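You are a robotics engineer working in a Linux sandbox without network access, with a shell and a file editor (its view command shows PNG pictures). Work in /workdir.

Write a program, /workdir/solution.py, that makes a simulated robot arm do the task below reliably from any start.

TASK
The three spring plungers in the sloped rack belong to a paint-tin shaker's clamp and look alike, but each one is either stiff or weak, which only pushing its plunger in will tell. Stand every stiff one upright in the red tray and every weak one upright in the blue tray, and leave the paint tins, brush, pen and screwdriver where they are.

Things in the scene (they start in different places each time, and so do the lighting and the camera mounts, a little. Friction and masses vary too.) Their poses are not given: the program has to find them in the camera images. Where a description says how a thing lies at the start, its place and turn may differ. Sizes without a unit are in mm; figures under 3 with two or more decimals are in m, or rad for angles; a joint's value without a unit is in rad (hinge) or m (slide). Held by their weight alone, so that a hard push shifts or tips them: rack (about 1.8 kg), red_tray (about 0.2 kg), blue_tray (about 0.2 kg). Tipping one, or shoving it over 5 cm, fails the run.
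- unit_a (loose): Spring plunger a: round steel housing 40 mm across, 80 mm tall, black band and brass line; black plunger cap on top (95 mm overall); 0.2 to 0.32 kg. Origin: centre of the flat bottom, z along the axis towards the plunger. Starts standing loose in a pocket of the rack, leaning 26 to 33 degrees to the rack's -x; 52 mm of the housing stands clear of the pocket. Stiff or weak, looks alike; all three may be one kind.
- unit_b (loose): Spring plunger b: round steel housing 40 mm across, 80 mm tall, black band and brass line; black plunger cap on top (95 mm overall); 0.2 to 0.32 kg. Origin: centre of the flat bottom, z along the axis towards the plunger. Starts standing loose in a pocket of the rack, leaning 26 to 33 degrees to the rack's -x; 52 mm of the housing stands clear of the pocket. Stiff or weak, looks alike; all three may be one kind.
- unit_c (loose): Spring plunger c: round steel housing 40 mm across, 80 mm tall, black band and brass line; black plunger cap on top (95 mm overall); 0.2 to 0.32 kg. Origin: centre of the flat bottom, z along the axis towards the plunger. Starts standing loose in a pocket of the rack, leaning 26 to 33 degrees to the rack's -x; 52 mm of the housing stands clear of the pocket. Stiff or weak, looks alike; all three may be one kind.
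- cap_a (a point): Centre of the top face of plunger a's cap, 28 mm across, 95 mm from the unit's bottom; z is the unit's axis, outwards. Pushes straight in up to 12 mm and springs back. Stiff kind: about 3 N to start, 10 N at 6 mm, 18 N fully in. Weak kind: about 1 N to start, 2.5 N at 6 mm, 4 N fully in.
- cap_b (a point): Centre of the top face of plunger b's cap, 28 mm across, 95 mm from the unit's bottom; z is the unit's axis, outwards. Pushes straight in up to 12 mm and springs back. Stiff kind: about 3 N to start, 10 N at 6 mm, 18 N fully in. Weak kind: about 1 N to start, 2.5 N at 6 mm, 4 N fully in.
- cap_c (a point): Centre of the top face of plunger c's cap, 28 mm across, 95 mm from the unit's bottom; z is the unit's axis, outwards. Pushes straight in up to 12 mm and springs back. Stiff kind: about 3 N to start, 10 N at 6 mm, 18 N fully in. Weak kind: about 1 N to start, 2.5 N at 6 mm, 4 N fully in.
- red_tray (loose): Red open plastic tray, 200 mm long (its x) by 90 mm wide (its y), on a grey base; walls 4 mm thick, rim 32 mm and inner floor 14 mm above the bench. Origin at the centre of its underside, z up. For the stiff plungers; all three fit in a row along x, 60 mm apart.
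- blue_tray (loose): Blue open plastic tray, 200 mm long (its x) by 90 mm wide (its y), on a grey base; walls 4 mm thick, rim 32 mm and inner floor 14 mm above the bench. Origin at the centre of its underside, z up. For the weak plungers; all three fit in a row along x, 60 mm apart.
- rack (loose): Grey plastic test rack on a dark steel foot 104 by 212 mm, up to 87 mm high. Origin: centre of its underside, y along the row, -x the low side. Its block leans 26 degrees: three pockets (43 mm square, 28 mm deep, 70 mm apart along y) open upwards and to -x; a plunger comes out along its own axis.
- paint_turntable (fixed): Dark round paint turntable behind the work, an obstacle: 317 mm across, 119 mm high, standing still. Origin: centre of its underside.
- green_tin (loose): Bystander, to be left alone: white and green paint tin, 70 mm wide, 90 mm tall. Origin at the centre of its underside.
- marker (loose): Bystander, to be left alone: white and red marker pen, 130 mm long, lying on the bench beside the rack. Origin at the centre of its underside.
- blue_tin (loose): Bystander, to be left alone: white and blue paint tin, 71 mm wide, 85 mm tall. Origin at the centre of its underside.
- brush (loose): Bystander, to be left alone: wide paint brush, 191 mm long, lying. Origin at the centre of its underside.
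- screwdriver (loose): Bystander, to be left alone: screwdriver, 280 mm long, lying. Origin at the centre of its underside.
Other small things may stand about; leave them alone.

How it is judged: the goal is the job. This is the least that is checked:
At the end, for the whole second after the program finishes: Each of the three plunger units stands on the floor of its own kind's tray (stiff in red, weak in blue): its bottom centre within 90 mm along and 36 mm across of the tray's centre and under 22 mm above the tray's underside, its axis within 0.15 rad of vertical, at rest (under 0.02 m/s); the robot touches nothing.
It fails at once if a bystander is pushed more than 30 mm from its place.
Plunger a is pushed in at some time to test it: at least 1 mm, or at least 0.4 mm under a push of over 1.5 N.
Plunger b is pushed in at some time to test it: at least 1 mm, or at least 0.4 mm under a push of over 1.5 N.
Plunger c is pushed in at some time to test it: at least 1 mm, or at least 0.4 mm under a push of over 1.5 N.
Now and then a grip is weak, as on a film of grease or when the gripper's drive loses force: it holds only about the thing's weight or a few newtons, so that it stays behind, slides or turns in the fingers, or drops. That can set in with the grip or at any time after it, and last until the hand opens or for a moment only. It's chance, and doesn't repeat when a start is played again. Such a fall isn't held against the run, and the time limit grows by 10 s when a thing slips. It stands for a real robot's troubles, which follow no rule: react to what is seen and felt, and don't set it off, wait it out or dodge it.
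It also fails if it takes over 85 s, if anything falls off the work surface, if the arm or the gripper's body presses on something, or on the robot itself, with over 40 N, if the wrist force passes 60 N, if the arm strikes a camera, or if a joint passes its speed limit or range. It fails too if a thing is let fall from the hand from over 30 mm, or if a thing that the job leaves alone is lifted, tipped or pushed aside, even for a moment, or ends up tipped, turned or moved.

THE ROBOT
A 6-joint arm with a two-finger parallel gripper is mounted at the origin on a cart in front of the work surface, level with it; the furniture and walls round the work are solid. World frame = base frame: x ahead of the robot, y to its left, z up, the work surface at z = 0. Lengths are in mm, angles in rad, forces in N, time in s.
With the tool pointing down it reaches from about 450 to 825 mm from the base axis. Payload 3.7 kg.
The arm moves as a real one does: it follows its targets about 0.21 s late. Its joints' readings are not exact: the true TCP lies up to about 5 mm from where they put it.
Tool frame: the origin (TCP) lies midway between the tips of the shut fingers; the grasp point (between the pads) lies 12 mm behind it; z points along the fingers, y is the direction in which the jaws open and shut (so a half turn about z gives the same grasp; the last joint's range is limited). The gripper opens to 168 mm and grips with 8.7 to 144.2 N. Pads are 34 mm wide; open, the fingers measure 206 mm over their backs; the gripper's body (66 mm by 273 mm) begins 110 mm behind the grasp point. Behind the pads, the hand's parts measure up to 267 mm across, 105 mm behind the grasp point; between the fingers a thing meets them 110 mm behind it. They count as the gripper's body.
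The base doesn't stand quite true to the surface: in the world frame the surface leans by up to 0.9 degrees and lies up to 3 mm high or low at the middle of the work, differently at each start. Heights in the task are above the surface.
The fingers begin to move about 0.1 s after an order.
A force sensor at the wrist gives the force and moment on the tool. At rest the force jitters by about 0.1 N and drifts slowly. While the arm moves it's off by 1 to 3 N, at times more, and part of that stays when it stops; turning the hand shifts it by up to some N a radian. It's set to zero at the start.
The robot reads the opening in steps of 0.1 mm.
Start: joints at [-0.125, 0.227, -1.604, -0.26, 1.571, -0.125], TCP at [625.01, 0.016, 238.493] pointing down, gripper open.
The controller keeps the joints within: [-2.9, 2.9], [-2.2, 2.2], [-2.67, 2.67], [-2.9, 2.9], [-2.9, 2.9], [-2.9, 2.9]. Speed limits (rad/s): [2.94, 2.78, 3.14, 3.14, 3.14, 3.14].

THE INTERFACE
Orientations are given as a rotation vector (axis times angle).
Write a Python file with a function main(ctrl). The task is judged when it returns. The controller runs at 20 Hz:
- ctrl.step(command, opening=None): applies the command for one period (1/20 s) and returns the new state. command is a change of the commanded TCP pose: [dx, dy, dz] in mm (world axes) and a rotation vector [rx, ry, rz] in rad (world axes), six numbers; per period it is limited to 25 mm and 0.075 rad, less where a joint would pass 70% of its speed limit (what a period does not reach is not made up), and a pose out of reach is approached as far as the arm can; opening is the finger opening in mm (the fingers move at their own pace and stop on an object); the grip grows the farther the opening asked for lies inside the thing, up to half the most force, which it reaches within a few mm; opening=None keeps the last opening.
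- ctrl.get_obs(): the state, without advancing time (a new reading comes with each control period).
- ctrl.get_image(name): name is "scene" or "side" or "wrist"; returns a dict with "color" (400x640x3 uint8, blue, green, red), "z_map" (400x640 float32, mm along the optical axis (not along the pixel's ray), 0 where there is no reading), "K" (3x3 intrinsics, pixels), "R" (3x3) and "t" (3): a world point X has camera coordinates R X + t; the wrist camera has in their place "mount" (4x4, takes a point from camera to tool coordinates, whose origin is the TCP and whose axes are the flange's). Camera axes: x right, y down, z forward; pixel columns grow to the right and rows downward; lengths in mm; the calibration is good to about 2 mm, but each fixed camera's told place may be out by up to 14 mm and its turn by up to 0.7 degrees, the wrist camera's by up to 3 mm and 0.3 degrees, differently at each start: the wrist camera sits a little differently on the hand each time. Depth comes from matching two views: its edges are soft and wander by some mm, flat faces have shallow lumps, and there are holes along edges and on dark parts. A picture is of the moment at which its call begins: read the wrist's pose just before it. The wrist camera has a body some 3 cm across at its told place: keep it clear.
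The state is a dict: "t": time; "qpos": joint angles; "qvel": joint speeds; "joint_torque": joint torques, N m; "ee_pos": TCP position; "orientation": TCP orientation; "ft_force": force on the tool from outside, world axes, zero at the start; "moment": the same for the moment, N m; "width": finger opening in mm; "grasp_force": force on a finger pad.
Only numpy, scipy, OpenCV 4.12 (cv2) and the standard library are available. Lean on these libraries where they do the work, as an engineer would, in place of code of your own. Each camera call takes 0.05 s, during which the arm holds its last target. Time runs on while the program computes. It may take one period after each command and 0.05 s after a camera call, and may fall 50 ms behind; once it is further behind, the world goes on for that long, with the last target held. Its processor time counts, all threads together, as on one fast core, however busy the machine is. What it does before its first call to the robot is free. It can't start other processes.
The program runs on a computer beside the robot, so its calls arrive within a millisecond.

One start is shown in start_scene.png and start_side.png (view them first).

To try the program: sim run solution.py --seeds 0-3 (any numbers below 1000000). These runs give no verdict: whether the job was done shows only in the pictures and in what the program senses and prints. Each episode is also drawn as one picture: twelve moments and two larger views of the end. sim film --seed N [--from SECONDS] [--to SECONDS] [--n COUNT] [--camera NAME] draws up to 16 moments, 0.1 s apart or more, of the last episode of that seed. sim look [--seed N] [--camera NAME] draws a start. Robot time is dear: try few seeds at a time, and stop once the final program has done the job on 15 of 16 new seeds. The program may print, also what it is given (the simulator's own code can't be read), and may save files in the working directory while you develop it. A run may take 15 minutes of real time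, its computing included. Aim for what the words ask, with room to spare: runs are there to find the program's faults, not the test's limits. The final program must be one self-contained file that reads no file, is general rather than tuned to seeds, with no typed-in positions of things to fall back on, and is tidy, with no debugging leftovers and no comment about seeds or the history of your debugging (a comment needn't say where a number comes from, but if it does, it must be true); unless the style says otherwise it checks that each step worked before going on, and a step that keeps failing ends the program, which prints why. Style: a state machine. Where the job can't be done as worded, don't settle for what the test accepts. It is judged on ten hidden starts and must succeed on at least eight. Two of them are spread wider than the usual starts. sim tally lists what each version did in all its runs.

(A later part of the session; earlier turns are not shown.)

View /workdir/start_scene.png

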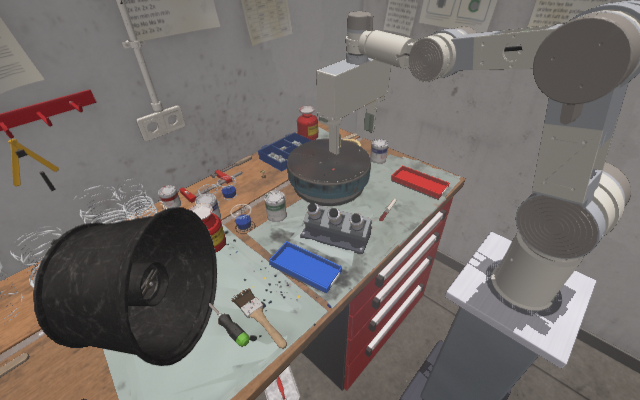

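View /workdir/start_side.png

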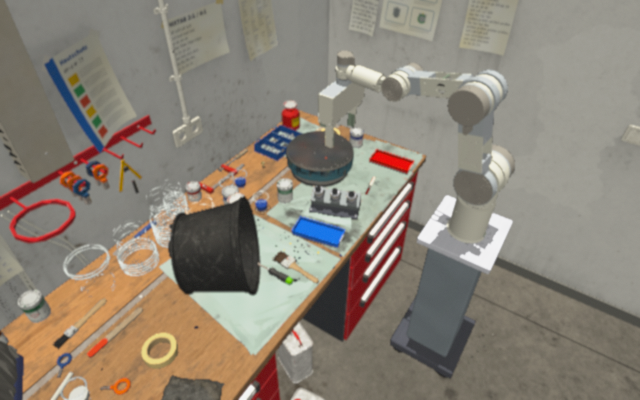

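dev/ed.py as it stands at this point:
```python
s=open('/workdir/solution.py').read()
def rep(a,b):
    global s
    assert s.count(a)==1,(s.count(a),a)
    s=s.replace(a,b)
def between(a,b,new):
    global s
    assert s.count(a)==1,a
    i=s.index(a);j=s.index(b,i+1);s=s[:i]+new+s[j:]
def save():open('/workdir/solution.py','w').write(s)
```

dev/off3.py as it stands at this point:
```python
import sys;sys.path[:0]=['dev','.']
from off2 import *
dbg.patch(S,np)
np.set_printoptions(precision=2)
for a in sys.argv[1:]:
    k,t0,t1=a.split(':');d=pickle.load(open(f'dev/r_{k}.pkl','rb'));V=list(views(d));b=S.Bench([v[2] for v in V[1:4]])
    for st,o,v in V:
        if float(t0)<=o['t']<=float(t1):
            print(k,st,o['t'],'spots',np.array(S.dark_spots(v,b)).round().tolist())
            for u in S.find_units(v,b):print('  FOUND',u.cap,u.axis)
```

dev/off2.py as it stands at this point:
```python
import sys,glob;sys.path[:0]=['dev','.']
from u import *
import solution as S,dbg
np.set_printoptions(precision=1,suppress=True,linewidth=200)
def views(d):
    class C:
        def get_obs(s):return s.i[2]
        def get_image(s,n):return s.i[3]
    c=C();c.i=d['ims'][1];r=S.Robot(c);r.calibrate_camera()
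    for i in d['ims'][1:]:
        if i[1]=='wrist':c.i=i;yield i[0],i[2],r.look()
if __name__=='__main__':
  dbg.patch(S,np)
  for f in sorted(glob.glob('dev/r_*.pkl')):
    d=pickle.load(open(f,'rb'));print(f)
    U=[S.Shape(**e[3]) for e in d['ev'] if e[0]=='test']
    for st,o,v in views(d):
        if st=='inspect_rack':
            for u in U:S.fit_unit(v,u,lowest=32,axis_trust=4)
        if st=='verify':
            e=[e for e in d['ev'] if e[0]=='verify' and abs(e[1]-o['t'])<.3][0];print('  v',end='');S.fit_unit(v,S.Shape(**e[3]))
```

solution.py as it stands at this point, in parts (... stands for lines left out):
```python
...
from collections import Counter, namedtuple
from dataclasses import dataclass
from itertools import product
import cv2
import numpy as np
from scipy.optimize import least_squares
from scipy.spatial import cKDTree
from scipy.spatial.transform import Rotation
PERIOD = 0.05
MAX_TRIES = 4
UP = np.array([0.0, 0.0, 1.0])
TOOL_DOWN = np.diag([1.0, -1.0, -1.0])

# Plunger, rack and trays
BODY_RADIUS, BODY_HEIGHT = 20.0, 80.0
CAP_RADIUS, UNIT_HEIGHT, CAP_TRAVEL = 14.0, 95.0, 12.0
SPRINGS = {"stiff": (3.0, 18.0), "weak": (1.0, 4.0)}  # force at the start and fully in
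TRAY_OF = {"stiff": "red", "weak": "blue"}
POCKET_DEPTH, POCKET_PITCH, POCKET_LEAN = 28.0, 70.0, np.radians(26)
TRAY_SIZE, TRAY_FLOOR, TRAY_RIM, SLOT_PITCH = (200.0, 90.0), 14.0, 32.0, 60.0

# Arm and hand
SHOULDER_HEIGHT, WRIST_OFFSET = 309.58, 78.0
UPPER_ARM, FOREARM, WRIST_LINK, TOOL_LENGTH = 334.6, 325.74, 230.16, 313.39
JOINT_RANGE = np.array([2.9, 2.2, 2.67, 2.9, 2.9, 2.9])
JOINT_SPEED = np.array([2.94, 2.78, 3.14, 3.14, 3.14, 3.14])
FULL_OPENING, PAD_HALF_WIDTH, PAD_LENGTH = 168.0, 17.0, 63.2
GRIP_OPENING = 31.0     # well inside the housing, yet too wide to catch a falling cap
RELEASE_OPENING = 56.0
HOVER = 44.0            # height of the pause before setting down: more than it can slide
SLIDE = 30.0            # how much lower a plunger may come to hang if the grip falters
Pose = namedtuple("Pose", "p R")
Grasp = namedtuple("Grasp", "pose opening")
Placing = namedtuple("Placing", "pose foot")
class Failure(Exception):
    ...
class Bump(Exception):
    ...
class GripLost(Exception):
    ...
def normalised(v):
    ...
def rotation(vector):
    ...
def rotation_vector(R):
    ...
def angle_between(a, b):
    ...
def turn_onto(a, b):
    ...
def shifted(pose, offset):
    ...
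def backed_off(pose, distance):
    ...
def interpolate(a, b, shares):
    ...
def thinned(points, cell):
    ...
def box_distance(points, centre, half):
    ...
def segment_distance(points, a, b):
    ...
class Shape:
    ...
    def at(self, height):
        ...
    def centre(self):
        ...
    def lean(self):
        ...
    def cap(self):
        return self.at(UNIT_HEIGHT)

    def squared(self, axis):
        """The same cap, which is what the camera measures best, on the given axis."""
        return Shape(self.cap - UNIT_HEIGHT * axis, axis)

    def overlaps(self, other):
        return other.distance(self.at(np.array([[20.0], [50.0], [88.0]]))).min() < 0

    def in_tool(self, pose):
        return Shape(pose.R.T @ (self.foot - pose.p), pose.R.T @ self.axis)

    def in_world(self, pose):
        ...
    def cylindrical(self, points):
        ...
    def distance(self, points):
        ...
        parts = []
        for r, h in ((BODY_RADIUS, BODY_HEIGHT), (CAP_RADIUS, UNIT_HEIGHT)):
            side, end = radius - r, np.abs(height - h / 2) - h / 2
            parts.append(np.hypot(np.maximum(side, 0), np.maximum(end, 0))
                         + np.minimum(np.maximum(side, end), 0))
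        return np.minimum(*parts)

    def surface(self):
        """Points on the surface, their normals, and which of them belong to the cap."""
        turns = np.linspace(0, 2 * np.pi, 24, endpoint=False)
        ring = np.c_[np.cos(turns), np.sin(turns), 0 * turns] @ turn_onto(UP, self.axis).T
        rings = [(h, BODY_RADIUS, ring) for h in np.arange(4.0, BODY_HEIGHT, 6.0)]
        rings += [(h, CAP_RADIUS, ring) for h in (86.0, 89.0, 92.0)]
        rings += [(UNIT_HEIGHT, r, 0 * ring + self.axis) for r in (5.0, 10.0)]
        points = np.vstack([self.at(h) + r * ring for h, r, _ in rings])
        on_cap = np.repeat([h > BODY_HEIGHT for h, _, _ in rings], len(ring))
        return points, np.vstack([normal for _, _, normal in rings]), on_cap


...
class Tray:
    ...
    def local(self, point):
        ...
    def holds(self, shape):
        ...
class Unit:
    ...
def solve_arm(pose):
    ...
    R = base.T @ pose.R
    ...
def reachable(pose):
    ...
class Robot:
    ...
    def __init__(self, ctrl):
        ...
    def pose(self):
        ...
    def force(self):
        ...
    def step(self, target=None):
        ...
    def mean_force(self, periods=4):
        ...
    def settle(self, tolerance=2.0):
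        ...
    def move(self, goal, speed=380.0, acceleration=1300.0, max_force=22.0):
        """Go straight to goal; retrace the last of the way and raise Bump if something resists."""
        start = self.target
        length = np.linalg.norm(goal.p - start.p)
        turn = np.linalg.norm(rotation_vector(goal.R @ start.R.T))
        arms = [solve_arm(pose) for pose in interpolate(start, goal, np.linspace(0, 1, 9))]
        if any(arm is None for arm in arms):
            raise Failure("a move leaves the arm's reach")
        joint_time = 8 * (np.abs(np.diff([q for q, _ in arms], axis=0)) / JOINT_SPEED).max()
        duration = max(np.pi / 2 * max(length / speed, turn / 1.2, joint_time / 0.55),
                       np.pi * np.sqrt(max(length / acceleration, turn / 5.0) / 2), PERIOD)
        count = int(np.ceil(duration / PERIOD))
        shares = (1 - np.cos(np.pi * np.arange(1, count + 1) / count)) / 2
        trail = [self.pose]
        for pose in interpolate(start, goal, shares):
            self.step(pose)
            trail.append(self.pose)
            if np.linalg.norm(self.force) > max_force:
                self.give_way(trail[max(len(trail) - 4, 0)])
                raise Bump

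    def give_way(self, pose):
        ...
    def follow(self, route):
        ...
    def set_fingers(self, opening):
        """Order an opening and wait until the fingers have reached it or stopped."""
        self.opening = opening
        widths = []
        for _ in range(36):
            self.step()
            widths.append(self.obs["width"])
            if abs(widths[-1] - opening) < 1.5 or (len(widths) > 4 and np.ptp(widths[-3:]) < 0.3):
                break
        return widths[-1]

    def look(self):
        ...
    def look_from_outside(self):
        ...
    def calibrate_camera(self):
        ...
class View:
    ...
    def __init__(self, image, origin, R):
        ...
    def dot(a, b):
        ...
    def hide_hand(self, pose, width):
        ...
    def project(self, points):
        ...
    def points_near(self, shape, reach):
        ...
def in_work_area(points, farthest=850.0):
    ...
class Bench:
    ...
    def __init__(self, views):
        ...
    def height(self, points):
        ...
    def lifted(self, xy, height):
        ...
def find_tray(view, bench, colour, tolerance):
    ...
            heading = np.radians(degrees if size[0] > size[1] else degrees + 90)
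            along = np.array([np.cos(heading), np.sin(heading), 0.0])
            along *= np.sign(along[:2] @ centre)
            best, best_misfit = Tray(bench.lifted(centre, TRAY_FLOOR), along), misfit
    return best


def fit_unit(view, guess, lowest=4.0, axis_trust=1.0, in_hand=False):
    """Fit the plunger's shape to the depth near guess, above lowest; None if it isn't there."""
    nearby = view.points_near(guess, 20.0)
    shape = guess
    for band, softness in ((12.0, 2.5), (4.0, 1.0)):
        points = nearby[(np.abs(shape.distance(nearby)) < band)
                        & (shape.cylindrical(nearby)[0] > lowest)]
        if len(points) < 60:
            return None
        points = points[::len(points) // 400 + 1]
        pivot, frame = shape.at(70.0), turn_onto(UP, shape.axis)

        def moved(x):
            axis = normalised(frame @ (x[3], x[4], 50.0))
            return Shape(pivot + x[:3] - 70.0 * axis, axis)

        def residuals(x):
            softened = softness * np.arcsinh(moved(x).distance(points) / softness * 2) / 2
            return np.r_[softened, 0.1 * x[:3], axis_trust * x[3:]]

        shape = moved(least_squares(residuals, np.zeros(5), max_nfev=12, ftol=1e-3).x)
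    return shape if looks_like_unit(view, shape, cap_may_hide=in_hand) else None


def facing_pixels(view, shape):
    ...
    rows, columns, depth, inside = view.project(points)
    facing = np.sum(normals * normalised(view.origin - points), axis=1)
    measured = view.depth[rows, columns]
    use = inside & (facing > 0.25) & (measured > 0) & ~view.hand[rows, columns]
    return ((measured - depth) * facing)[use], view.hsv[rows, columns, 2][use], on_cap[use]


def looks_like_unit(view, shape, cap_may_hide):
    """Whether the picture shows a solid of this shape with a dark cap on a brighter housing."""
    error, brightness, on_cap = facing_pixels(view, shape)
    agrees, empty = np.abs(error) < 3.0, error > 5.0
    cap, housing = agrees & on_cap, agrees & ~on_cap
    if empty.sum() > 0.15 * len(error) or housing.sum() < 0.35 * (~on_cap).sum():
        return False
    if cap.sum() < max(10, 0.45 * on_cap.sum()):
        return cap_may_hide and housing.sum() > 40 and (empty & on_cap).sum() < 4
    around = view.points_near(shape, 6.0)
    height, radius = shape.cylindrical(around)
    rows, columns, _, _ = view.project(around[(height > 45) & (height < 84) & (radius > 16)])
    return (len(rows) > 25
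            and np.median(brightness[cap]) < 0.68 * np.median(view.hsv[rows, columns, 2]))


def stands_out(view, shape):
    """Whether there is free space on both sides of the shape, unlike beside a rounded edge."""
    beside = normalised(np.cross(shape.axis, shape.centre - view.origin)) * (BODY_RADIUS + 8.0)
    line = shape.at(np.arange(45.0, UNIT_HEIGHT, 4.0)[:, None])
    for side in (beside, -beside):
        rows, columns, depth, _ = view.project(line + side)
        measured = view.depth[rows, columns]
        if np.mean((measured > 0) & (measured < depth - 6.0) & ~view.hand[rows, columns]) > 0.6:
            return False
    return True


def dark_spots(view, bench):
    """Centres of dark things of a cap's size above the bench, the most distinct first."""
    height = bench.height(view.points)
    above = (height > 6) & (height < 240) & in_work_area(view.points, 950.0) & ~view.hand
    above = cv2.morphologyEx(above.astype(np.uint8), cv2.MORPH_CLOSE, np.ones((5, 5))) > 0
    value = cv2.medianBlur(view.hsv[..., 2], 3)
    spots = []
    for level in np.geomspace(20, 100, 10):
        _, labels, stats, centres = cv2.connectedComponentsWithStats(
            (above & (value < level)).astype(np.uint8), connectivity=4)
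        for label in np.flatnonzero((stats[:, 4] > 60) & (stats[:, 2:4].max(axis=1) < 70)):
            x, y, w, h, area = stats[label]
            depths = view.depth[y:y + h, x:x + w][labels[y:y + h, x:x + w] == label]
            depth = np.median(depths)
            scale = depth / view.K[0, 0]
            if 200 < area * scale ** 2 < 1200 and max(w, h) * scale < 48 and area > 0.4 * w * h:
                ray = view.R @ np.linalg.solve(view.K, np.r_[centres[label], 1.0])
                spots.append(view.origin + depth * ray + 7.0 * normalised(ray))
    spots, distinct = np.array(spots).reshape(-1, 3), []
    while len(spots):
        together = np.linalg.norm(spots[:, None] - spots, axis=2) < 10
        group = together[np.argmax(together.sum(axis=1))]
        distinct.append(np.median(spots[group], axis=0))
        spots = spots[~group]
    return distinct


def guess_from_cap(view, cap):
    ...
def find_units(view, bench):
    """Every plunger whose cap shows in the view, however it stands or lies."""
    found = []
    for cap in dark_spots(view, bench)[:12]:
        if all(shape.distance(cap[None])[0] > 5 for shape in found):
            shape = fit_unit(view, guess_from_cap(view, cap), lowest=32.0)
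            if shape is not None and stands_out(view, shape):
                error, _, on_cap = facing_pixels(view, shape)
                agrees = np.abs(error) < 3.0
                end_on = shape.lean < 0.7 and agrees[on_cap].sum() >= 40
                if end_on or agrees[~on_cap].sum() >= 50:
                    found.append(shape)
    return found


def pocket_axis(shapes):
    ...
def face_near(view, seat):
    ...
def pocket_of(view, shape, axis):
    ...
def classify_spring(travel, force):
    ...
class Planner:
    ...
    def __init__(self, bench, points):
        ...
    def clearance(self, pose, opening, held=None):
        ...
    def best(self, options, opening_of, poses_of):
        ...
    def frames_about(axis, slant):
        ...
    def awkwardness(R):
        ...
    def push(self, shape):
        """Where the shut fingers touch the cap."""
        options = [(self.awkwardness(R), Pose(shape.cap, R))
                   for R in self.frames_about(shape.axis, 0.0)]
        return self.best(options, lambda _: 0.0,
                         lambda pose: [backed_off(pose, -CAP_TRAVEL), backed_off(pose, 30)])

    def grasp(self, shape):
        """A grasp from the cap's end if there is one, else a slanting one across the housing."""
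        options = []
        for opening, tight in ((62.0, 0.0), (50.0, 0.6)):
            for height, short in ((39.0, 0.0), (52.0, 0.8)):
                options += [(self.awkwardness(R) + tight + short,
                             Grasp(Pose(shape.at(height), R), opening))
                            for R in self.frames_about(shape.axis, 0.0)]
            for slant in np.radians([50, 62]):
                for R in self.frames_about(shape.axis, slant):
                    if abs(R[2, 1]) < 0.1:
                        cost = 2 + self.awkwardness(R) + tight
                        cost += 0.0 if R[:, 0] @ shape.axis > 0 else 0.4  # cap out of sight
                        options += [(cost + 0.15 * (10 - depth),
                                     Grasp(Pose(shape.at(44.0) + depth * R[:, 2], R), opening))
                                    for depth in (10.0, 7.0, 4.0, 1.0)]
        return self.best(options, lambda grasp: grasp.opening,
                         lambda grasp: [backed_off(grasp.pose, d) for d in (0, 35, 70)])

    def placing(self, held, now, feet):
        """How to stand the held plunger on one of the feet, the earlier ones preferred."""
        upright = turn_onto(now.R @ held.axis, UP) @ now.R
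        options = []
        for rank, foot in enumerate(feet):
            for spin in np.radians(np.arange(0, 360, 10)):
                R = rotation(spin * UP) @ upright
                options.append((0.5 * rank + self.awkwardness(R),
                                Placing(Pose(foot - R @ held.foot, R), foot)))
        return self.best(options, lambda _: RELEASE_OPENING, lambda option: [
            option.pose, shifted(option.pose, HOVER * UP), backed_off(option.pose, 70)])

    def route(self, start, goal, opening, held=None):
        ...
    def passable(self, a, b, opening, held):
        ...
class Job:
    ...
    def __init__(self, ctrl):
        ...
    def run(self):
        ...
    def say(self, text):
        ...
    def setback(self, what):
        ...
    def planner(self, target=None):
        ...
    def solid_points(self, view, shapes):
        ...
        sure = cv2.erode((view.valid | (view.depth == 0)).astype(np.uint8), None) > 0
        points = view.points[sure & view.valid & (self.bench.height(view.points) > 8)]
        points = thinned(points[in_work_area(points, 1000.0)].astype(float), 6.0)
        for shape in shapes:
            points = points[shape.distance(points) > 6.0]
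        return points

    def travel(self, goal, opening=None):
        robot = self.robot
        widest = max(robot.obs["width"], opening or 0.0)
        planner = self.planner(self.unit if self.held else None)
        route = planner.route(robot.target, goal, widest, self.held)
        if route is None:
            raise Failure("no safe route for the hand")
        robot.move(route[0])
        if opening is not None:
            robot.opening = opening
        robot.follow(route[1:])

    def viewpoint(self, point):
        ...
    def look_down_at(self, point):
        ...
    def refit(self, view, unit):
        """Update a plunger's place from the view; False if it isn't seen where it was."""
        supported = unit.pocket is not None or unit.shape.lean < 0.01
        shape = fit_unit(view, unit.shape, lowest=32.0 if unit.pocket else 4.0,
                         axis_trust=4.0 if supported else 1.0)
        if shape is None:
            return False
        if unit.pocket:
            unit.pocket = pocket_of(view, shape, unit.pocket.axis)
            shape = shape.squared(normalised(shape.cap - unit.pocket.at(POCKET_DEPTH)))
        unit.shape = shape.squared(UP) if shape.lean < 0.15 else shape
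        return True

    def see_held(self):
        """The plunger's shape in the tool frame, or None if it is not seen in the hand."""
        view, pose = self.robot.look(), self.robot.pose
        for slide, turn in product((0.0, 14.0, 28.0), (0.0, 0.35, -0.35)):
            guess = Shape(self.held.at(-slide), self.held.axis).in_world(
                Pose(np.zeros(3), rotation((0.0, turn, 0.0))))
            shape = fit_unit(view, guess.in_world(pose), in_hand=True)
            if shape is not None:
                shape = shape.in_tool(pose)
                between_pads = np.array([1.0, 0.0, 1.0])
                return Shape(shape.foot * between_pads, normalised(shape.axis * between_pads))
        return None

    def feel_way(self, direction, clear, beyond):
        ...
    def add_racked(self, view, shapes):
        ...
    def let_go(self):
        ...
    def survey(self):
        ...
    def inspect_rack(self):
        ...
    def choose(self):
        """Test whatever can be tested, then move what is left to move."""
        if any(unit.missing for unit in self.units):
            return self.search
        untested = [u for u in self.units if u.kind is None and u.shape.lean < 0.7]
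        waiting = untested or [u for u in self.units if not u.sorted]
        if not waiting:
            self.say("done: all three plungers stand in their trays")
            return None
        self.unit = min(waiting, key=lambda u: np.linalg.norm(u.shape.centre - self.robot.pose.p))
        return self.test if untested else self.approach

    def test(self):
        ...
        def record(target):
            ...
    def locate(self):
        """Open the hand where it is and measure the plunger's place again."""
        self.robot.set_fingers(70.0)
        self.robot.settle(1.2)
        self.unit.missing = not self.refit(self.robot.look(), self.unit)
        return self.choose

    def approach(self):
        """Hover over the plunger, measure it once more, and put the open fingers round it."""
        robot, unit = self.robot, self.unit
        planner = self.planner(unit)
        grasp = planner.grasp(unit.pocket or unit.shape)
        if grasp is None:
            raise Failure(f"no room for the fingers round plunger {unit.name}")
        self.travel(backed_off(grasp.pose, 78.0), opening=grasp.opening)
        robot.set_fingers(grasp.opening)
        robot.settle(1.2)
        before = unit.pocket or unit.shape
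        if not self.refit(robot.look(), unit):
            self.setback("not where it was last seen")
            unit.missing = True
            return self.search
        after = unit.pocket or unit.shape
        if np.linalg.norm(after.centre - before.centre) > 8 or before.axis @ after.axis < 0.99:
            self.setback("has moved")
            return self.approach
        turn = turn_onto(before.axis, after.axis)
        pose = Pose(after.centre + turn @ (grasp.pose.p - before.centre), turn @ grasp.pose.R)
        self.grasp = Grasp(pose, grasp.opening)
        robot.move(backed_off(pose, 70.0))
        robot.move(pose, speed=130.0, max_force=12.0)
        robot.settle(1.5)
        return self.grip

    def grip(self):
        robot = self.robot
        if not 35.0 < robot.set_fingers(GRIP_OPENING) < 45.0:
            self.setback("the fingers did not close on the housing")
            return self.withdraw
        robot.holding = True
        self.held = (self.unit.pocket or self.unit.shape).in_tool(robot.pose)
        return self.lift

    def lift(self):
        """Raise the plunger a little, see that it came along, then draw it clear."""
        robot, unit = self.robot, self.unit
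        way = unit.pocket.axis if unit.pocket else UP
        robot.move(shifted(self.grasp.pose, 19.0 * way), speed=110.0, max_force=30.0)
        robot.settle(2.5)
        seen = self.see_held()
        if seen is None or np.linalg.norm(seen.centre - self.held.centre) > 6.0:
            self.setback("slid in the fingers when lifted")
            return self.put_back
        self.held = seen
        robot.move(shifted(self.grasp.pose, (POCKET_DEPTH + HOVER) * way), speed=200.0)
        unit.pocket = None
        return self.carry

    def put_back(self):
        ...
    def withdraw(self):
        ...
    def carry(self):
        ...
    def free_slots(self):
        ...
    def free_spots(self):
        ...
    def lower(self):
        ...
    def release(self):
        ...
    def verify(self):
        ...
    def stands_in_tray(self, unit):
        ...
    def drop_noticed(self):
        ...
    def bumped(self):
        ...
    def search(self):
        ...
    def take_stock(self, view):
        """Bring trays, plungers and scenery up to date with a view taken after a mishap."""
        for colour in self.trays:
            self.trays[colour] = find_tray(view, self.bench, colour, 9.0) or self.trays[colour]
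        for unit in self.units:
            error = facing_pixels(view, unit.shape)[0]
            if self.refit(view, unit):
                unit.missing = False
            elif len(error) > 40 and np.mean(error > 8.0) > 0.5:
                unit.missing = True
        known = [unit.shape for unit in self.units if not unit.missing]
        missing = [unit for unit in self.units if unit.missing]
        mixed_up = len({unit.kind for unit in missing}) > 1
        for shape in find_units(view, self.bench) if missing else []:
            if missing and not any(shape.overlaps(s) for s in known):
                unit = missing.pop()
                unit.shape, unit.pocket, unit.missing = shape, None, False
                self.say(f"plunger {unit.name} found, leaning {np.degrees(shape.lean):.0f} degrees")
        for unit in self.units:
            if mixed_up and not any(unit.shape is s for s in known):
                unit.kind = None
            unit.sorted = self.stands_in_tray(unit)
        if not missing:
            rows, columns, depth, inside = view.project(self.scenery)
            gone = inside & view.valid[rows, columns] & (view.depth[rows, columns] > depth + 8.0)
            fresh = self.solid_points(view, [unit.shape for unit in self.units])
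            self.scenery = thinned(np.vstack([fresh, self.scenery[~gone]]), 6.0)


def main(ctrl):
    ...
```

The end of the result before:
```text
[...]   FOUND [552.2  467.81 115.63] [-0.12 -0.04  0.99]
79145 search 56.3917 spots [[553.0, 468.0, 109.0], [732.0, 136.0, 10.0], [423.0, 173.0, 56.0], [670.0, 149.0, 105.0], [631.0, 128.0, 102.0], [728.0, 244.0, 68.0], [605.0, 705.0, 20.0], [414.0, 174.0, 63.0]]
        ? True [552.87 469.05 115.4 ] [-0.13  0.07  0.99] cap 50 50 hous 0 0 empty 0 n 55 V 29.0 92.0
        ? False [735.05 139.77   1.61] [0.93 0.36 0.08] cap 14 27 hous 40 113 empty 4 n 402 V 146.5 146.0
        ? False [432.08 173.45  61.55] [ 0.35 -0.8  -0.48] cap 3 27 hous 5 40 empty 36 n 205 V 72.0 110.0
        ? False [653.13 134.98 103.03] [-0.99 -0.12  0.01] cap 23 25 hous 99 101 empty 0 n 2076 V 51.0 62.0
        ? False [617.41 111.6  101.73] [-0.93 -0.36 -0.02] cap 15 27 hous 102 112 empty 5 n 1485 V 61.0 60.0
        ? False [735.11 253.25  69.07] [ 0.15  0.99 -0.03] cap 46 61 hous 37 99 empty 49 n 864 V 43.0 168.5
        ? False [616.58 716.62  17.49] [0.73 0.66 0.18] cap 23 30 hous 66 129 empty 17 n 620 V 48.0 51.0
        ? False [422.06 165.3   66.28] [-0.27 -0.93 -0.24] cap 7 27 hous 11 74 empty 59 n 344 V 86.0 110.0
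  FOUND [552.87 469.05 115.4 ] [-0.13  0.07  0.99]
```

```bash
cd /workdir; python3 - <<'E'
import sys;sys.path[:0]=['dev','.']
from off2 import *
d=pickle.load(open('dev/r_75018.pkl','rb'));L=[]
for (st,o,v),(x,y) in zip([v for v in views(d) if 24<v[1]['t']<28],((333,198),(248,202),(288,232))):
    c=cv2.cvtColor(v.hsv,cv2.COLOR_HSV2BGR);L.append(cv2.resize(c[y-50:y+50,x-40:x+40],None,fx=6,fy=6,interpolation=0))
    P=v.points.reshape(-1,3).astype(float);sh=S.Shape(np.array([555,455.7,40.6]),S.normalised(np.array([-.97,-.23,-.01])));h,r=sh.cylindrical(P)
    m=(r<40)&(h>-20)&(h<115)&(v.depth.ravel()>0);I=np.full((600,300,3),(120,60,0),'u1')
    for hh,rr,cc,ok in zip(h[m],r[m],c.reshape(-1,3)[m],v.valid.ravel()[m]):cv2.circle(I,(int(rr*6),int(510-hh*4.4)),2 if ok else 0,cc.tolist(),-1)
    for yy in range(0,110,10):cv2.putText(I,'-'+str(yy),(250,int(514-yy*4.4)),0,.5,(255,255,255))
    for xx in (14,20):cv2.line(I,(xx*6,0),(xx*6,700),(0,255,0))
    L.append(I)
cv2.imwrite('dev/v.png',np.hstack(L))
E
```

View /workdir/dev/v.png

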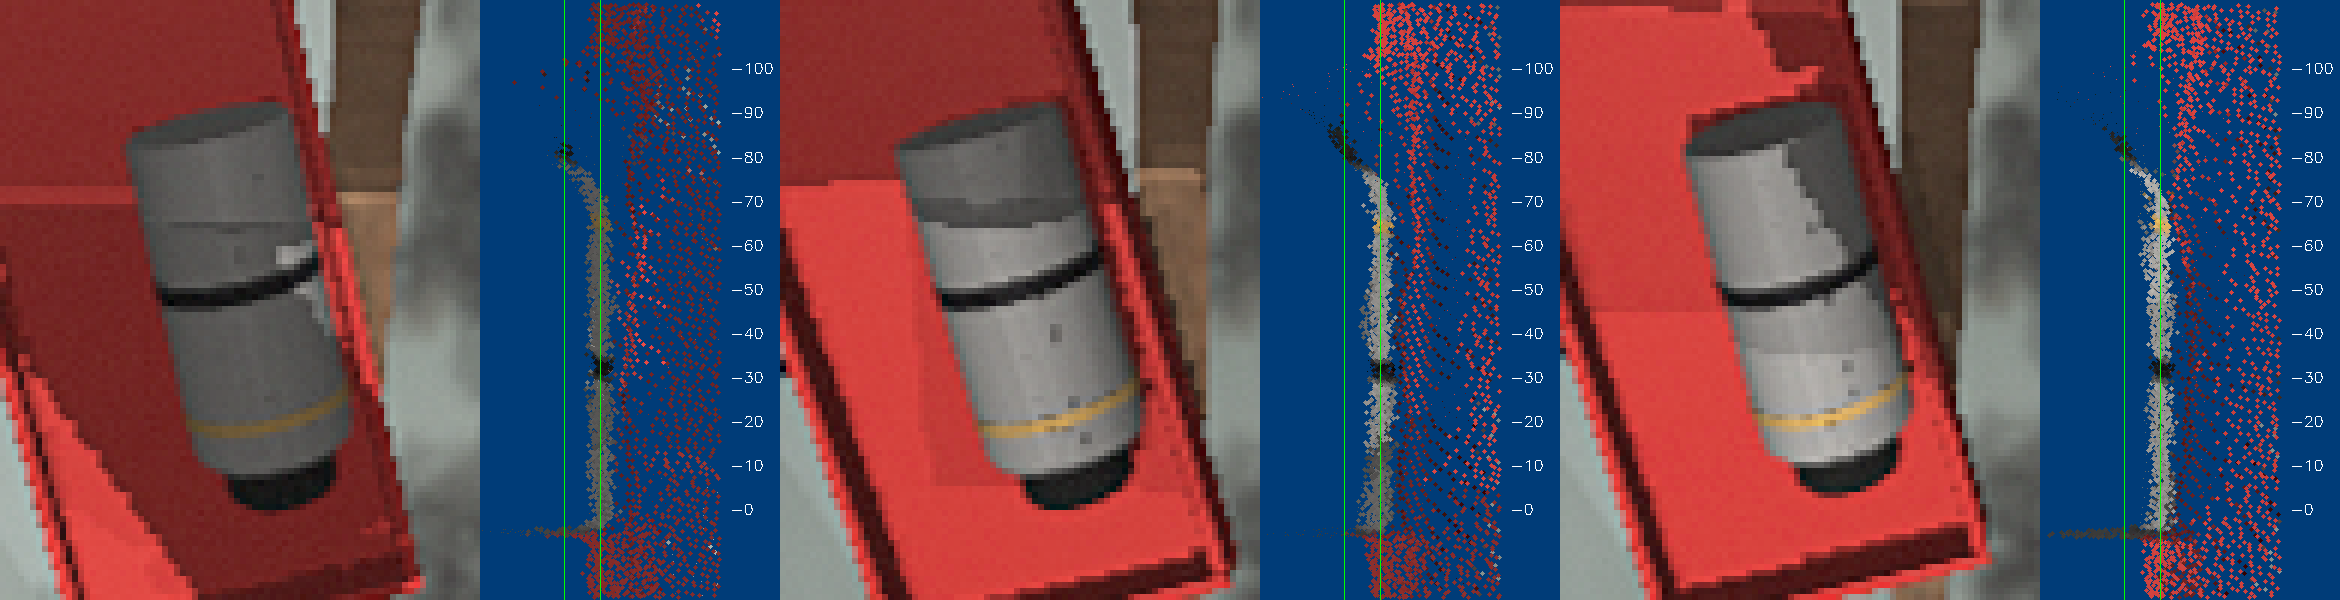

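```bash
cd /workdir; python3 - <<'E'
import sys;sys.path.insert(0,'dev')
from ed import *
between("def looks_like_unit","def dark_spots",'''def looks_like_unit(view, shape, cap_may_hide):
    """Whether the picture shows a solid of this shape with a dark cap on a brighter housing."""
    error, brightness, on_cap = facing_pixels(view, shape)
    housing = ~on_cap & (np.abs(error) < 3.0)
    if housing.sum() < 0.35 * (~on_cap).sum() or (error[~on_cap] > 5.0).sum() > 0.15 * len(error):
        return False
    cap = on_cap & (error > -5.0)
    if cap.sum() < 8:
        return cap_may_hide and housing.sum() > 40
    steel = brightness[housing]
    if shape.axis @ normalised(view.origin - shape.cap) > 0.8:
        rows, columns, _, _ = view.project(shape.at(BODY_HEIGHT) + 17.5 * shape.ring())
        steel = np.r_[steel, view.hsv[rows, columns, 2]]
    return (len(steel) > 20 and np.mean(error[cap] < 6.0) > 0.4
            and np.mean(brightness[cap] < 0.6 * np.percentile(steel, 70)) > 0.45)


def stands_out(view, shape):
    """Whether there is free space beside and beyond the shape, unlike along a rounded edge."""
    beside = normalised(np.cross(shape.axis, shape.centre - view.origin)) * (BODY_RADIUS + 8.0)
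    line = shape.at(np.arange(45.0, UNIT_HEIGHT, 4.0)[:, None])
    for probe in (line + beside, line - beside, shape.at(UNIT_HEIGHT + 10.0) + 6 * shape.ring()):
        rows, columns, depth, _ = view.project(probe)
        measured = view.depth[rows, columns]
        if np.mean((measured > 0) & (measured < depth - 6.0) & ~view.hand[rows, columns]) > 0.6:
            return False
    return True


''')
rep('''    def surface(self):
        """Points on the surface, their normals, and which of them belong to the cap."""
        turns = np.linspace(0, 2 * np.pi, 24, endpoint=False)
        ring = np.c_[np.cos(turns), np.sin(turns), 0 * turns] @ turn_onto(UP, self.axis).T
''','''    def ring(self):
        """Directions square to the axis, all the way round."""
        turns = np.linspace(0, 2 * np.pi, 24, endpoint=False)
        return np.c_[np.cos(turns), np.sin(turns), 0 * turns] @ turn_onto(UP, self.axis).T

    def surface(self):
        """Points on the surface, their normals, and which of them belong to the cap."""
        ring = self.ring()
''')
rep("(86.0, 89.0, 92.0)","(85.0, 88.0, 91.0)")
rep("stats[:, 4] > 60","stats[:, 4] > 35")
rep("200 < area * scale ** 2 < 1200 and max(w, h) * scale < 48 and area > 0.4 * w * h","90 < area * scale ** 2 < 1200 and 17 < max(w, h) * scale < 48 and area > 0.35 * w * h")
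rep("dark_spots(view, bench)[:12]","dark_spots(view, bench)[:16]")
rep('''def fit_unit(view, guess, lowest=4.0, axis_trust=1.0, in_hand=False):
    """Fit the plunger's shape to the depth near guess, above lowest; None if it isn't there."""
''','''def fit_unit(view, guess, axis_trust=1.0, in_hand=False):
    """Fit the plunger's shape to the depth near guess; None if it isn't there."""
    lowest = -8.0 if in_hand or guess.lean > LYING else POCKET_DEPTH + 4.0
''')
rep("guess_from_cap(view, cap), lowest=32.0)","guess_from_cap(view, cap))")
rep('''fit_unit(view, unit.shape, lowest=32.0 if unit.pocket else 4.0,
                         axis_trust=4.0 if supported else 1.0)''','''fit_unit(view, unit.shape, axis_trust=4.0 if supported else 1.0)''')
rep("shape.squared(UP) if shape.lean < 0.15 else shape","shape.at_rest()")
rep('''    def overlaps(self''','''    def at_rest(self):
        """Nothing at rest leans only slightly, so a slight lean is an error of measurement."""
        return self.squared(UP) if self.lean < 0.26 else self

    def overlaps(self''')
rep("shape, None, False\n","shape.at_rest(), None, False\n")
rep("shape.lean < 0.7 and agrees","shape.lean < LYING and agrees")
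rep("u.shape.lean < 0.7]","u.shape.lean < LYING]")
rep("TRAY_SIZE, TRAY_FLOOR","LYING = 0.85  # a plunger that leans more than this is on its side\nTRAY_SIZE, TRAY_FLOOR")
between("    def grasp(self, shape)","    def placing(",'''    def grasp(self, shape, near=None):
        """A grasp from the cap's end if there is one, else a slanting one across the housing.
        Narrow and shallow grasps cost more, and so does turning away from the orientation near."""
        holds = []
        for R in self.frames_about(shape.axis, 0.0):
            holds += [(cost, Pose(shape.at(height), R))
                      for cost, height in ((0.0, 39.0), (0.8, 50.0), (1.6, 62.0))]
        for slant in np.radians([50, 62]):
            for R in self.frames_about(shape.axis, slant):
                if abs(R[2, 1]) > 0.2:
                    continue
                cost = 2.0 + 2.0 * abs(R[2, 1])
                cost += 0.0 if R[:, 0] @ shape.axis > 0 else 0.4  # the camera loses the cap
                for depth in np.arange(10.0, -7.0, -2.0):
                    # Centre the part of the pads that reaches the axis on the housing's middle.
                    idle = np.clip(PAD_HALF_WIDTH - depth * np.tan(slant), 0, 2 * PAD_HALF_WIDTH)
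                    crossing = shape.at(44.0 - idle / 2 / np.sin(slant))
                    holds.append((cost + 0.1 * (10.0 - depth), Pose(crossing + depth * R[:, 2], R)))
        options = []
        for cost, pose in holds:
            cost += self.awkwardness(pose.R)
            if near is not None:
                cost += np.linalg.norm(rotation_vector(pose.R @ near.T))
            options += [(cost, Grasp(pose, 62.0)), (cost + 0.5, Grasp(pose, 49.0))]
        return self.best(options, lambda grasp: grasp.opening,
                         lambda grasp: [backed_off(grasp.pose, d) for d in (0, 35, 70)])

''')
between("    def approach(self)","    def grip(self)",'''    def approach(self):
        """Hover over the plunger, measure it once more, and put the open fingers round it."""
        robot, unit = self.robot, self.unit
        first = self.plan_grasp()
        self.travel(backed_off(first.pose, 78.0), opening=first.opening)
        robot.set_fingers(first.opening)
        robot.settle(1.2)
        view = robot.look()
        if not self.refit(view, unit):
            self.setback("not where it was last seen")
            unit.missing = True
            return self.search
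        if unit.pocket is None:
            self.update_scenery(view)
        self.grasp = pose, opening = self.plan_grasp(near=first.pose.R)
        self.travel(backed_off(pose, 70.0), opening=opening)
        robot.set_fingers(opening)
        careful = 0.0 if unit.pocket else 24.0
        robot.move(backed_off(pose, careful), speed=130.0, max_force=12.0)
        robot.settle(1.5)
        if careful and self.feel_way(pose.R[:, 2], careful, 0.0):
            if np.linalg.norm(robot.target.p - pose.p) > 9.0:
                self.setback("the fingers met something on the way in")
                return self.withdraw
            self.grasp = Grasp(robot.target, opening)
        return self.grip

''')
rep('''    def see_held(self):''','''    def plan_grasp(self, near=None):
        grasp = self.planner(self.unit).grasp(self.unit.pocket or self.unit.shape, near)
        if grasp is None:
            raise Failure(f"no room for the fingers round plunger {self.unit.name}")
        return grasp

    def see_held(self):''')
rep('''        if not missing:
            rows, columns, depth, inside = view.project(self.scenery)
            gone = inside & view.valid[rows, columns] & (view.depth[rows, columns] > depth + 8.0)
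            fresh = self.solid_points(view, [unit.shape for unit in self.units])
            self.scenery = thinned(np.vstack([fresh, self.scenery[~gone]]), 6.0)
''','''        if not missing:
            self.update_scenery(view)
''')
rep('''    def travel(self''','''    def update_scenery(self, view):
        """Add what the view shows, and forget what it sees through or a plunger now fills."""
        shapes = [unit.shape for unit in self.units]
        rows, columns, depth, inside = view.project(self.scenery)
        gone = inside & view.valid[rows, columns] & (view.depth[rows, columns] > depth + 8.0)
        for shape in shapes:
            gone |= shape.distance(self.scenery) < 3.0
        self.scenery = thinned(np.vstack([self.solid_points(view, shapes), self.scenery[~gone]]), 4.0)

    def travel(self''')
rep("way = unit.pocket.axis if unit.pocket else UP","way = (unit.pocket or unit.shape).axis if unit.shape.lean < LYING else UP")
rep('''        self.opening = opening
        widths = []
        for _ in range(36):
            self.step()
            widths.append(self.obs["width"])
            if abs(widths[-1] - opening) < 1.5 or (len(widths) > 4 and np.ptp(widths[-3:]) < 0.3):
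                break
        return widths[-1]''','''        self.opening = opening
        widths = [self.obs["width"]]
        while abs(widths[-1] - opening) > 1.5 and len(widths) < 40:
            self.step()
            widths.append(self.obs["width"])
            if len(widths) > 5 and np.ptp(widths[-3:]) < 0.3:
                break
        return widths[-1]''')
rep('''        turn = np.linalg.norm(rotation_vector(goal.R @ start.R.T))
        arms =''','''        turn = np.linalg.norm(rotation_vector(goal.R @ start.R.T))
        if length < 0.01 and turn < 1e-4:
            return
        arms =''')
save()
E
cat > dev/dbg.py <<'E'
def patch(S,np):
    orig=S.looks_like_unit
    def f(view,shape,**k):
        e,b,c=S.facing_pixels(view,shape);a=np.abs(e)<3;cap=c&(e>-5)
        ok=orig(view,shape,**k)
        print('        ?',ok,S.stands_out(view,shape),shape.at(95),shape.axis,'cap',(cap&(e<6)).sum(),cap.sum(),'hous',(a&~c).sum(),(~c).sum(),'empty',(e[~c]>5).sum(),'V',np.median(b[cap]) if cap.any() else 0,np.percentile(b[a&~c],70) if (a&~c).any() else 0)
        return ok
    S.looks_like_unit=f
E
sed -i 's/lowest=32,//' dev/off2.py; python3 dev/off3.py 75018:24:28 79145:52:57 77389:49:52| grep -v 'False False\|spots' ; python3 dev/off2.py | grep -c '? True';python3 dev/off2.py | grep '? False'
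cat > dev/off4.py <<'E'
import sys,time;sys.path[:0]=['dev','.']
from off2 import *
for f in sorted(glob.glob('dev/r_*.pkl')):
    d=pickle.load(open(f,'rb'));V=list(views(d));b=S.Bench([v[2] for v in V[1:4]]);out=[]
    for st,o,v in V:
        if st in('survey','search','verify'):
            U=S.find_units(v,b);out.append(st[:3]+':'+' '.join(f'({u.cap[0]:.0f},{u.cap[1]:.0f},{u.cap[2]:.0f}|{np.degrees(u.lean):.0f})' for u in U))
    print(f,*out,sep='\n   ')
E
OMP_NUM_THREADS=1 python3 dev/off4.py
```

```text
        ? False True [565.4  281.55 136.6 ] [-0.1   0.32  0.94] cap 54 54 hous 0 2 empty 0 V 39.5 0
        ? False True [529.01 449.48  50.25] [0.91 0.25 0.33] cap 51 51 hous 42 109 empty 47 V 86.0 89.0
        ? True True [652.61 135.86 103.26] [-1.   -0.08 -0.02] cap 22 22 hous 96 103 empty 1 V 52.5 76.0
        ? True True [625.18 118.07 102.5 ] [-0.96 -0.29 -0.02] cap 29 30 hous 105 113 empty 3 V 47.0 75.0
        ? True False [497.36 235.75  64.92] [-0.99 -0.05 -0.08] cap 11 14 hous 43 115 empty 12 V 78.5 129.0
        ? False True [479.86 814.71 164.6 ] [-0.65 -0.22  0.73] cap 33 37 hous 69 99 empty 0 V 24.0 29.0
        ? True False [648.12 254.58  15.22] [-0.32 -0.9   0.31] cap 30 30 hous 72 130 empty 15 V 41.0 117.39999999999999
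        ? False True [574.24 459.92  41.36] [0.97 0.23 0.02] cap 0 27 hous 110 116 empty 1 V 131.0 91.0
        ? True True [467.49 435.33  39.14] [-0.98 -0.22 -0.02] cap 13 13 hous 115 127 empty 1 V 46.0 89.0
  FOUND [652.61 135.86 103.26] [-1.   -0.08 -0.02]
  FOUND [625.18 118.07 102.5 ] [-0.96 -0.29 -0.02]
  FOUND [467.49 435.33  39.14] [-0.98 -0.22 -0.02]
        ? True True [467.31 435.91  40.16] [-0.98 -0.2   0.  ] cap 27 30 hous 121 130 empty 2 V 31.5 135.0
        ? True True [498.   292.25 136.31] [0.03 0.42 0.91] cap 52 56 hous 65 71 empty 0 V 32.0 81.0
        ? True True [566.55 284.65 136.29] [0.   0.47 0.88] cap 59 59 hous 26 38 empty 0 V 24.0 72.0
        ? False True [645.02 234.3   64.63] [ 0.98  0.19 -0.07] cap 6 29 hous 52 129 empty 54 V 110.0 103.0
        ? False True [746.39 152.05 103.8 ] [ 0.95  0.3  -0.04] cap 27 29 hous 116 124 empty 1 V 56.0 70.0
        ? True True [661.81 148.44 104.21] [-0.93  0.38 -0.01] cap 22 30 hous 84 117 empty 0 V 37.0 72.0
        ? True False [515.7  280.73  16.61] [ 0.36 -0.84  0.4 ] cap 43 43 hous 56 129 empty 12 V 43.0 102.0
        ? False True [750.19 146.4  110.68] [0.98 0.16 0.09] cap 30 30 hous 112 128 empty 5 V 68.0 70.69999999999999
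  FOUND [467.31 435.91  40.16] [-0.98 -0.2   0.  ]
  FOUND [498.   292.25 136.31] [0.03 0.42 0.91]
  FOUND [566.55 284.65 136.29] [0.   0.47 0.88]
  FOUND [661.81 148.44 104.21] [-0.93  0.38 -0.01]
        ? True True [498.36 292.51 135.7 ] [0.04 0.45 0.89] cap 59 62 hous 51 64 empty 0 V 29.5 70.0
        ? True True [468.41 433.13  39.48] [-0.97 -0.24 -0.02] cap 23 29 hous 114 126 empty 7 V 38.0 150.0
        ? True True [565.93 283.29 136.19] [-0.02  0.36  0.93] cap 58 58 hous 8 8 empty 0 V 32.0 77.3
        ? True False [725.34 157.22 101.67] [-0.88  0.46 -0.07] cap 67 71 hous 89 93 empty 2 V 28.0 69.0
        ? True True [710.04 155.81 103.76] [-0.94  0.35 -0.03] cap 29 29 hous 116 124 empty 4 V 41.0 71.0
        ? False True [666.13 139.01 105.86] [-1.   -0.02  0.01] cap 27 27 hous 124 129 empty 0 V 68.0 72.0
        ? False True [466.87 567.92  23.59] [-0.83 -0.53  0.16] cap 6 23 hous 16 70 empty 27 V 152.0 133.5
  FOUND [498.36 292.51 135.7 ] [0.04 0.45 0.89]
  FOUND [468.41 433.13  39.48] [-0.97 -0.24 -0.02]
  FOUND [565.93 283.29 136.19] [-0.02  0.36  0.93]
  FOUND [710.04 155.81 103.76] [-0.94  0.35 -0.03]
        ? True True [552.37 469.14 115.34] [-0.14  0.07  0.99] cap 48 48 hous 0 0 empty 0 V 29.0 0
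        ? False True [655.33 136.32 103.57] [-0.99 -0.11  0.03] cap 29 29 hous 70 74 empty 1 V 46.0 71.0
        ? False True [624.93 119.36 101.89] [-0.96 -0.28 -0.01] cap 26 28 hous 123 129 empty 2 V 46.0 67.39999999999999
        ? False True [540.28 593.4   17.79] [ 1.   -0.01 -0.02] cap 16 22 hous 59 117 empty 44 V 43.0 70.6
        ? False True [722.41 155.5  100.1 ] [ 0.9   0.42 -0.05] cap 25 25 hous 104 109 empty 2 V 47.0 68.1
  FOUND [552.37 469.14 115.34] [-0.14  0.07  0.99]
        ? True True [552.2  467.81 115.63] [-0.12 -0.04  0.99] cap 50 50 hous 5 7 empty 1 V 27.0 89.0
        ? False True [546.67 591.78  17.38] [ 0.96 -0.28 -0.02] cap 16 27 hous 30 73 empty 29 V 92.0 63.3
        ? False True [734.54 253.97  69.64] [ 0.06  1.   -0.01] cap 72 72 hous 54 94 empty 30 V 43.0 174.0
  FOUND [552.2  467.81 115.63] [-0.12 -0.04  0.99]
        ? True True [552.87 469.05 115.4 ] [-0.13  0.07  0.99] cap 48 48 hous 0 0 empty 0 V 28.5 0
        ? True True [734.2  153.64 101.97] [ 0.95  0.32 -0.01] cap 23 23 hous 116 127 empty 3 V 38.0 69.5
        ? True True [627.88 118.79 101.98] [-0.95 -0.3  -0.01] cap 28 28 hous 116 124 empty 1 V 57.5 71.0
        ? False True [543.12 594.4   19.11] [ 1.  0. -0.] cap 17 26 hous 57 115 empty 46 V 42.0 70.0
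        ? True False [610.49 710.39  21.05] [0.72 0.64 0.27] cap 29 30 hous 64 130 empty 19 V 47.5 107.0
  FOUND [552.87 469.05 115.4 ] [-0.13  0.07  0.99]
  FOUND [734.2  153.64 101.97] [ 0.95  0.32 -0.01]
  FOUND [627.88 118.79 101.98] [-0.95 -0.3  -0.01]
        ? False True [ 613.82 -289.62  114.34] [-0.01  0.    1.  ] cap 63 68 hous 112 113 empty 1 V 40.5 61.0
        ? False True [ 555.3  -283.82  114.26] [ 0.   -0.02  1.  ] cap 62 70 hous 104 104 empty 0 V 41.0 66.0
        ? True True [429.13  74.8  139.19] [ 0.07 -0.66  0.75] cap 62 68 hous 85 88 empty 0 V 52.0 120.0
  FOUND [429.13  74.8  139.19] [ 0.07 -0.66  0.75]
        ? False True [430.4   78.94 139.7 ] [ 0.26 -0.31  0.91] cap 75 75 hous 26 89 empty 26 V 59.0 91.0
        ? False True [661.7  405.25  16.8 ] [0.37 0.86 0.35] cap 4 25 hous 39 116 empty 39 V 170.0 132.0
        ? False True [747.9  500.06  72.21] [-0.82  0.56 -0.09] cap 1 18 hous 89 130 empty 26 V 182.0 119.0
62
dev/r_0.pkl
   sur:(619,209,139|25)
   sur:
   sur:(490,262,138|25) (619,209,138|26) (555,236,138|26)
   sur:(618,210,136|28) (553,235,137|25) (487,264,136|34)
   ver:(620,-249,111|1)
   ver:(562,-259,111|1) (620,-249,111|5)
   ver:(504,-268,110|3) (622,-248,111|5) (561,-259,110|8)
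dev/r_1.pkl
   sur:(636,242,133|26)
   sur:(503,195,130|26) (571,219,132|26)
   sur:(502,197,129|28) (635,240,132|27) (568,218,131|26)
   sur:(634,240,130|31) (565,217,129|32) (499,193,129|23)
   ver:(566,-159,107|4)
   ver:(582,374,110|3) (562,215,130|25)
   ver:(565,-159,106|7) (507,-143,106|4)
dev/r_2.pkl
   sur:(552,314,137|28)
   sur:
   sur:(552,313,137|27) (482,304,138|27)
   sur:(411,294,137|27) (550,312,135|33) (479,303,136|29)
   ver:(558,455,114|7)
   ver:(636,-220,115|2)
   ver:(500,466,115|1) (557,456,114|8)
dev/r_3.pkl
   sur:(539,276,133|29)
   sur:(402,245,133|25)
   sur:(536,273,134|26) (467,260,133|26) (398,246,133|26)
   sur:(395,247,132|29) (532,275,133|36) (463,258,134|25)
   ver:(537,-176,107|3)
   ver:(479,-188,106|3) (537,-177,107|6)
   ver:(531,445,114|1)
dev/r_4.pkl
   sur:(632,304,135|25) (564,288,135|26)
   sur:
   sur:(495,269,135|27) (565,287,135|27) (632,305,134|27)
   sur:(630,304,133|29) (562,286,133|33) (492,268,133|32)
   ver:(585,-253,112|5)
   ver:(526,-257,112|3) (586,-254,112|6)
   ver:(466,-264,113|3) (527,-256,112|8) (588,-253,112|7)
dev/r_5.pkl
   sur:
   sur:(475,180,132|26) (405,180,132|26) (547,180,132|27)
   sur:(404,181,132|26) (542,179,133|25) (472,181,132|27)
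   sur:(470,179,132|23) (538,180,132|26)
   ver:(536,-181,105|3)
   ver:(671,333,113|3) (731,155,99|93) (660,141,101|91)
   ver:(477,-177,105|2) (536,-182,105|8)
dev/r_6.pkl
   sur:(650,288,138|27) (582,280,138|28)
   sur:
   sur:(510,271,138|27) (579,278,138|25) (649,287,138|25)
   sur:(646,290,135|32) (577,280,136|34) (507,271,138|28)
   ver:(583,434,116|4) (577,280,137|26)
   ver:(548,-172,114|4)
   ver:(490,-167,114|2) (548,-173,114|7)
dev/r_75018.pkl
   sur:(570,284,137|26) (639,276,138|25)
   sur:
   sur:(638,277,137|28) (500,292,135|27) (569,284,136|26)
   sur:(497,293,135|31) (638,276,136|28) (566,285,135|34) (645,133,104|88)
   sea:(653,136,103|91) (625,118,102|91) (467,435,39|91)
   sea:(467,436,40|90) (498,292,136|25) (567,285,136|28) (662,148,104|91)
   sea:(498,293,136|27) (468,433,39|91) (566,283,136|21) (710,156,104|92)
   ver:(525,-258,107|1)
dev/r_77389.pkl
   sur:
   sur:(494,157,134|28) (424,149,135|27)
   sur:(421,149,134|27) (561,165,134|27) (491,156,134|26)
   sur:(558,164,134|24) (488,157,134|28)
   ver:(615,-289,114|4)
   ver:(556,-282,114|4) (614,-290,114|8)
   sea:(429,75,139|41)
dev/r_79145.pkl
   sur:(553,283,138|26)
   sur:(425,230,140|27)
   sur:(423,231,138|26) (488,256,138|25) (551,283,138|27)
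   sur:(420,231,136|28) (549,283,136|29) (485,257,136|28)
   ver:(543,-206,111|0)
   ver:(543,-207,111|6) (483,-199,112|3)
   sea:(552,469,115|9)
   sea:(553,469,115|8) (734,154,102|91) (628,119,102|91)
   sea:(553,470,115|9) (735,154,101|91) (627,120,102|90)
   sea:(553,469,115|6) (656,137,103|89) (629,121,102|90)
dev/r_82126.pkl
   sur:
   sur:(405,219,135|27)
   sur:(469,240,135|28) (403,219,135|27) (536,261,135|27)
   sur:(400,221,135|27) (466,240,135|25) (532,263,134|31)
   ver:(530,379,112|4) (483,233,81|53)
   ver:(530,378,112|7) (472,367,112|2)
   ver:(472,367,112|8) (410,357,113|2) (532,379,112|7)
```

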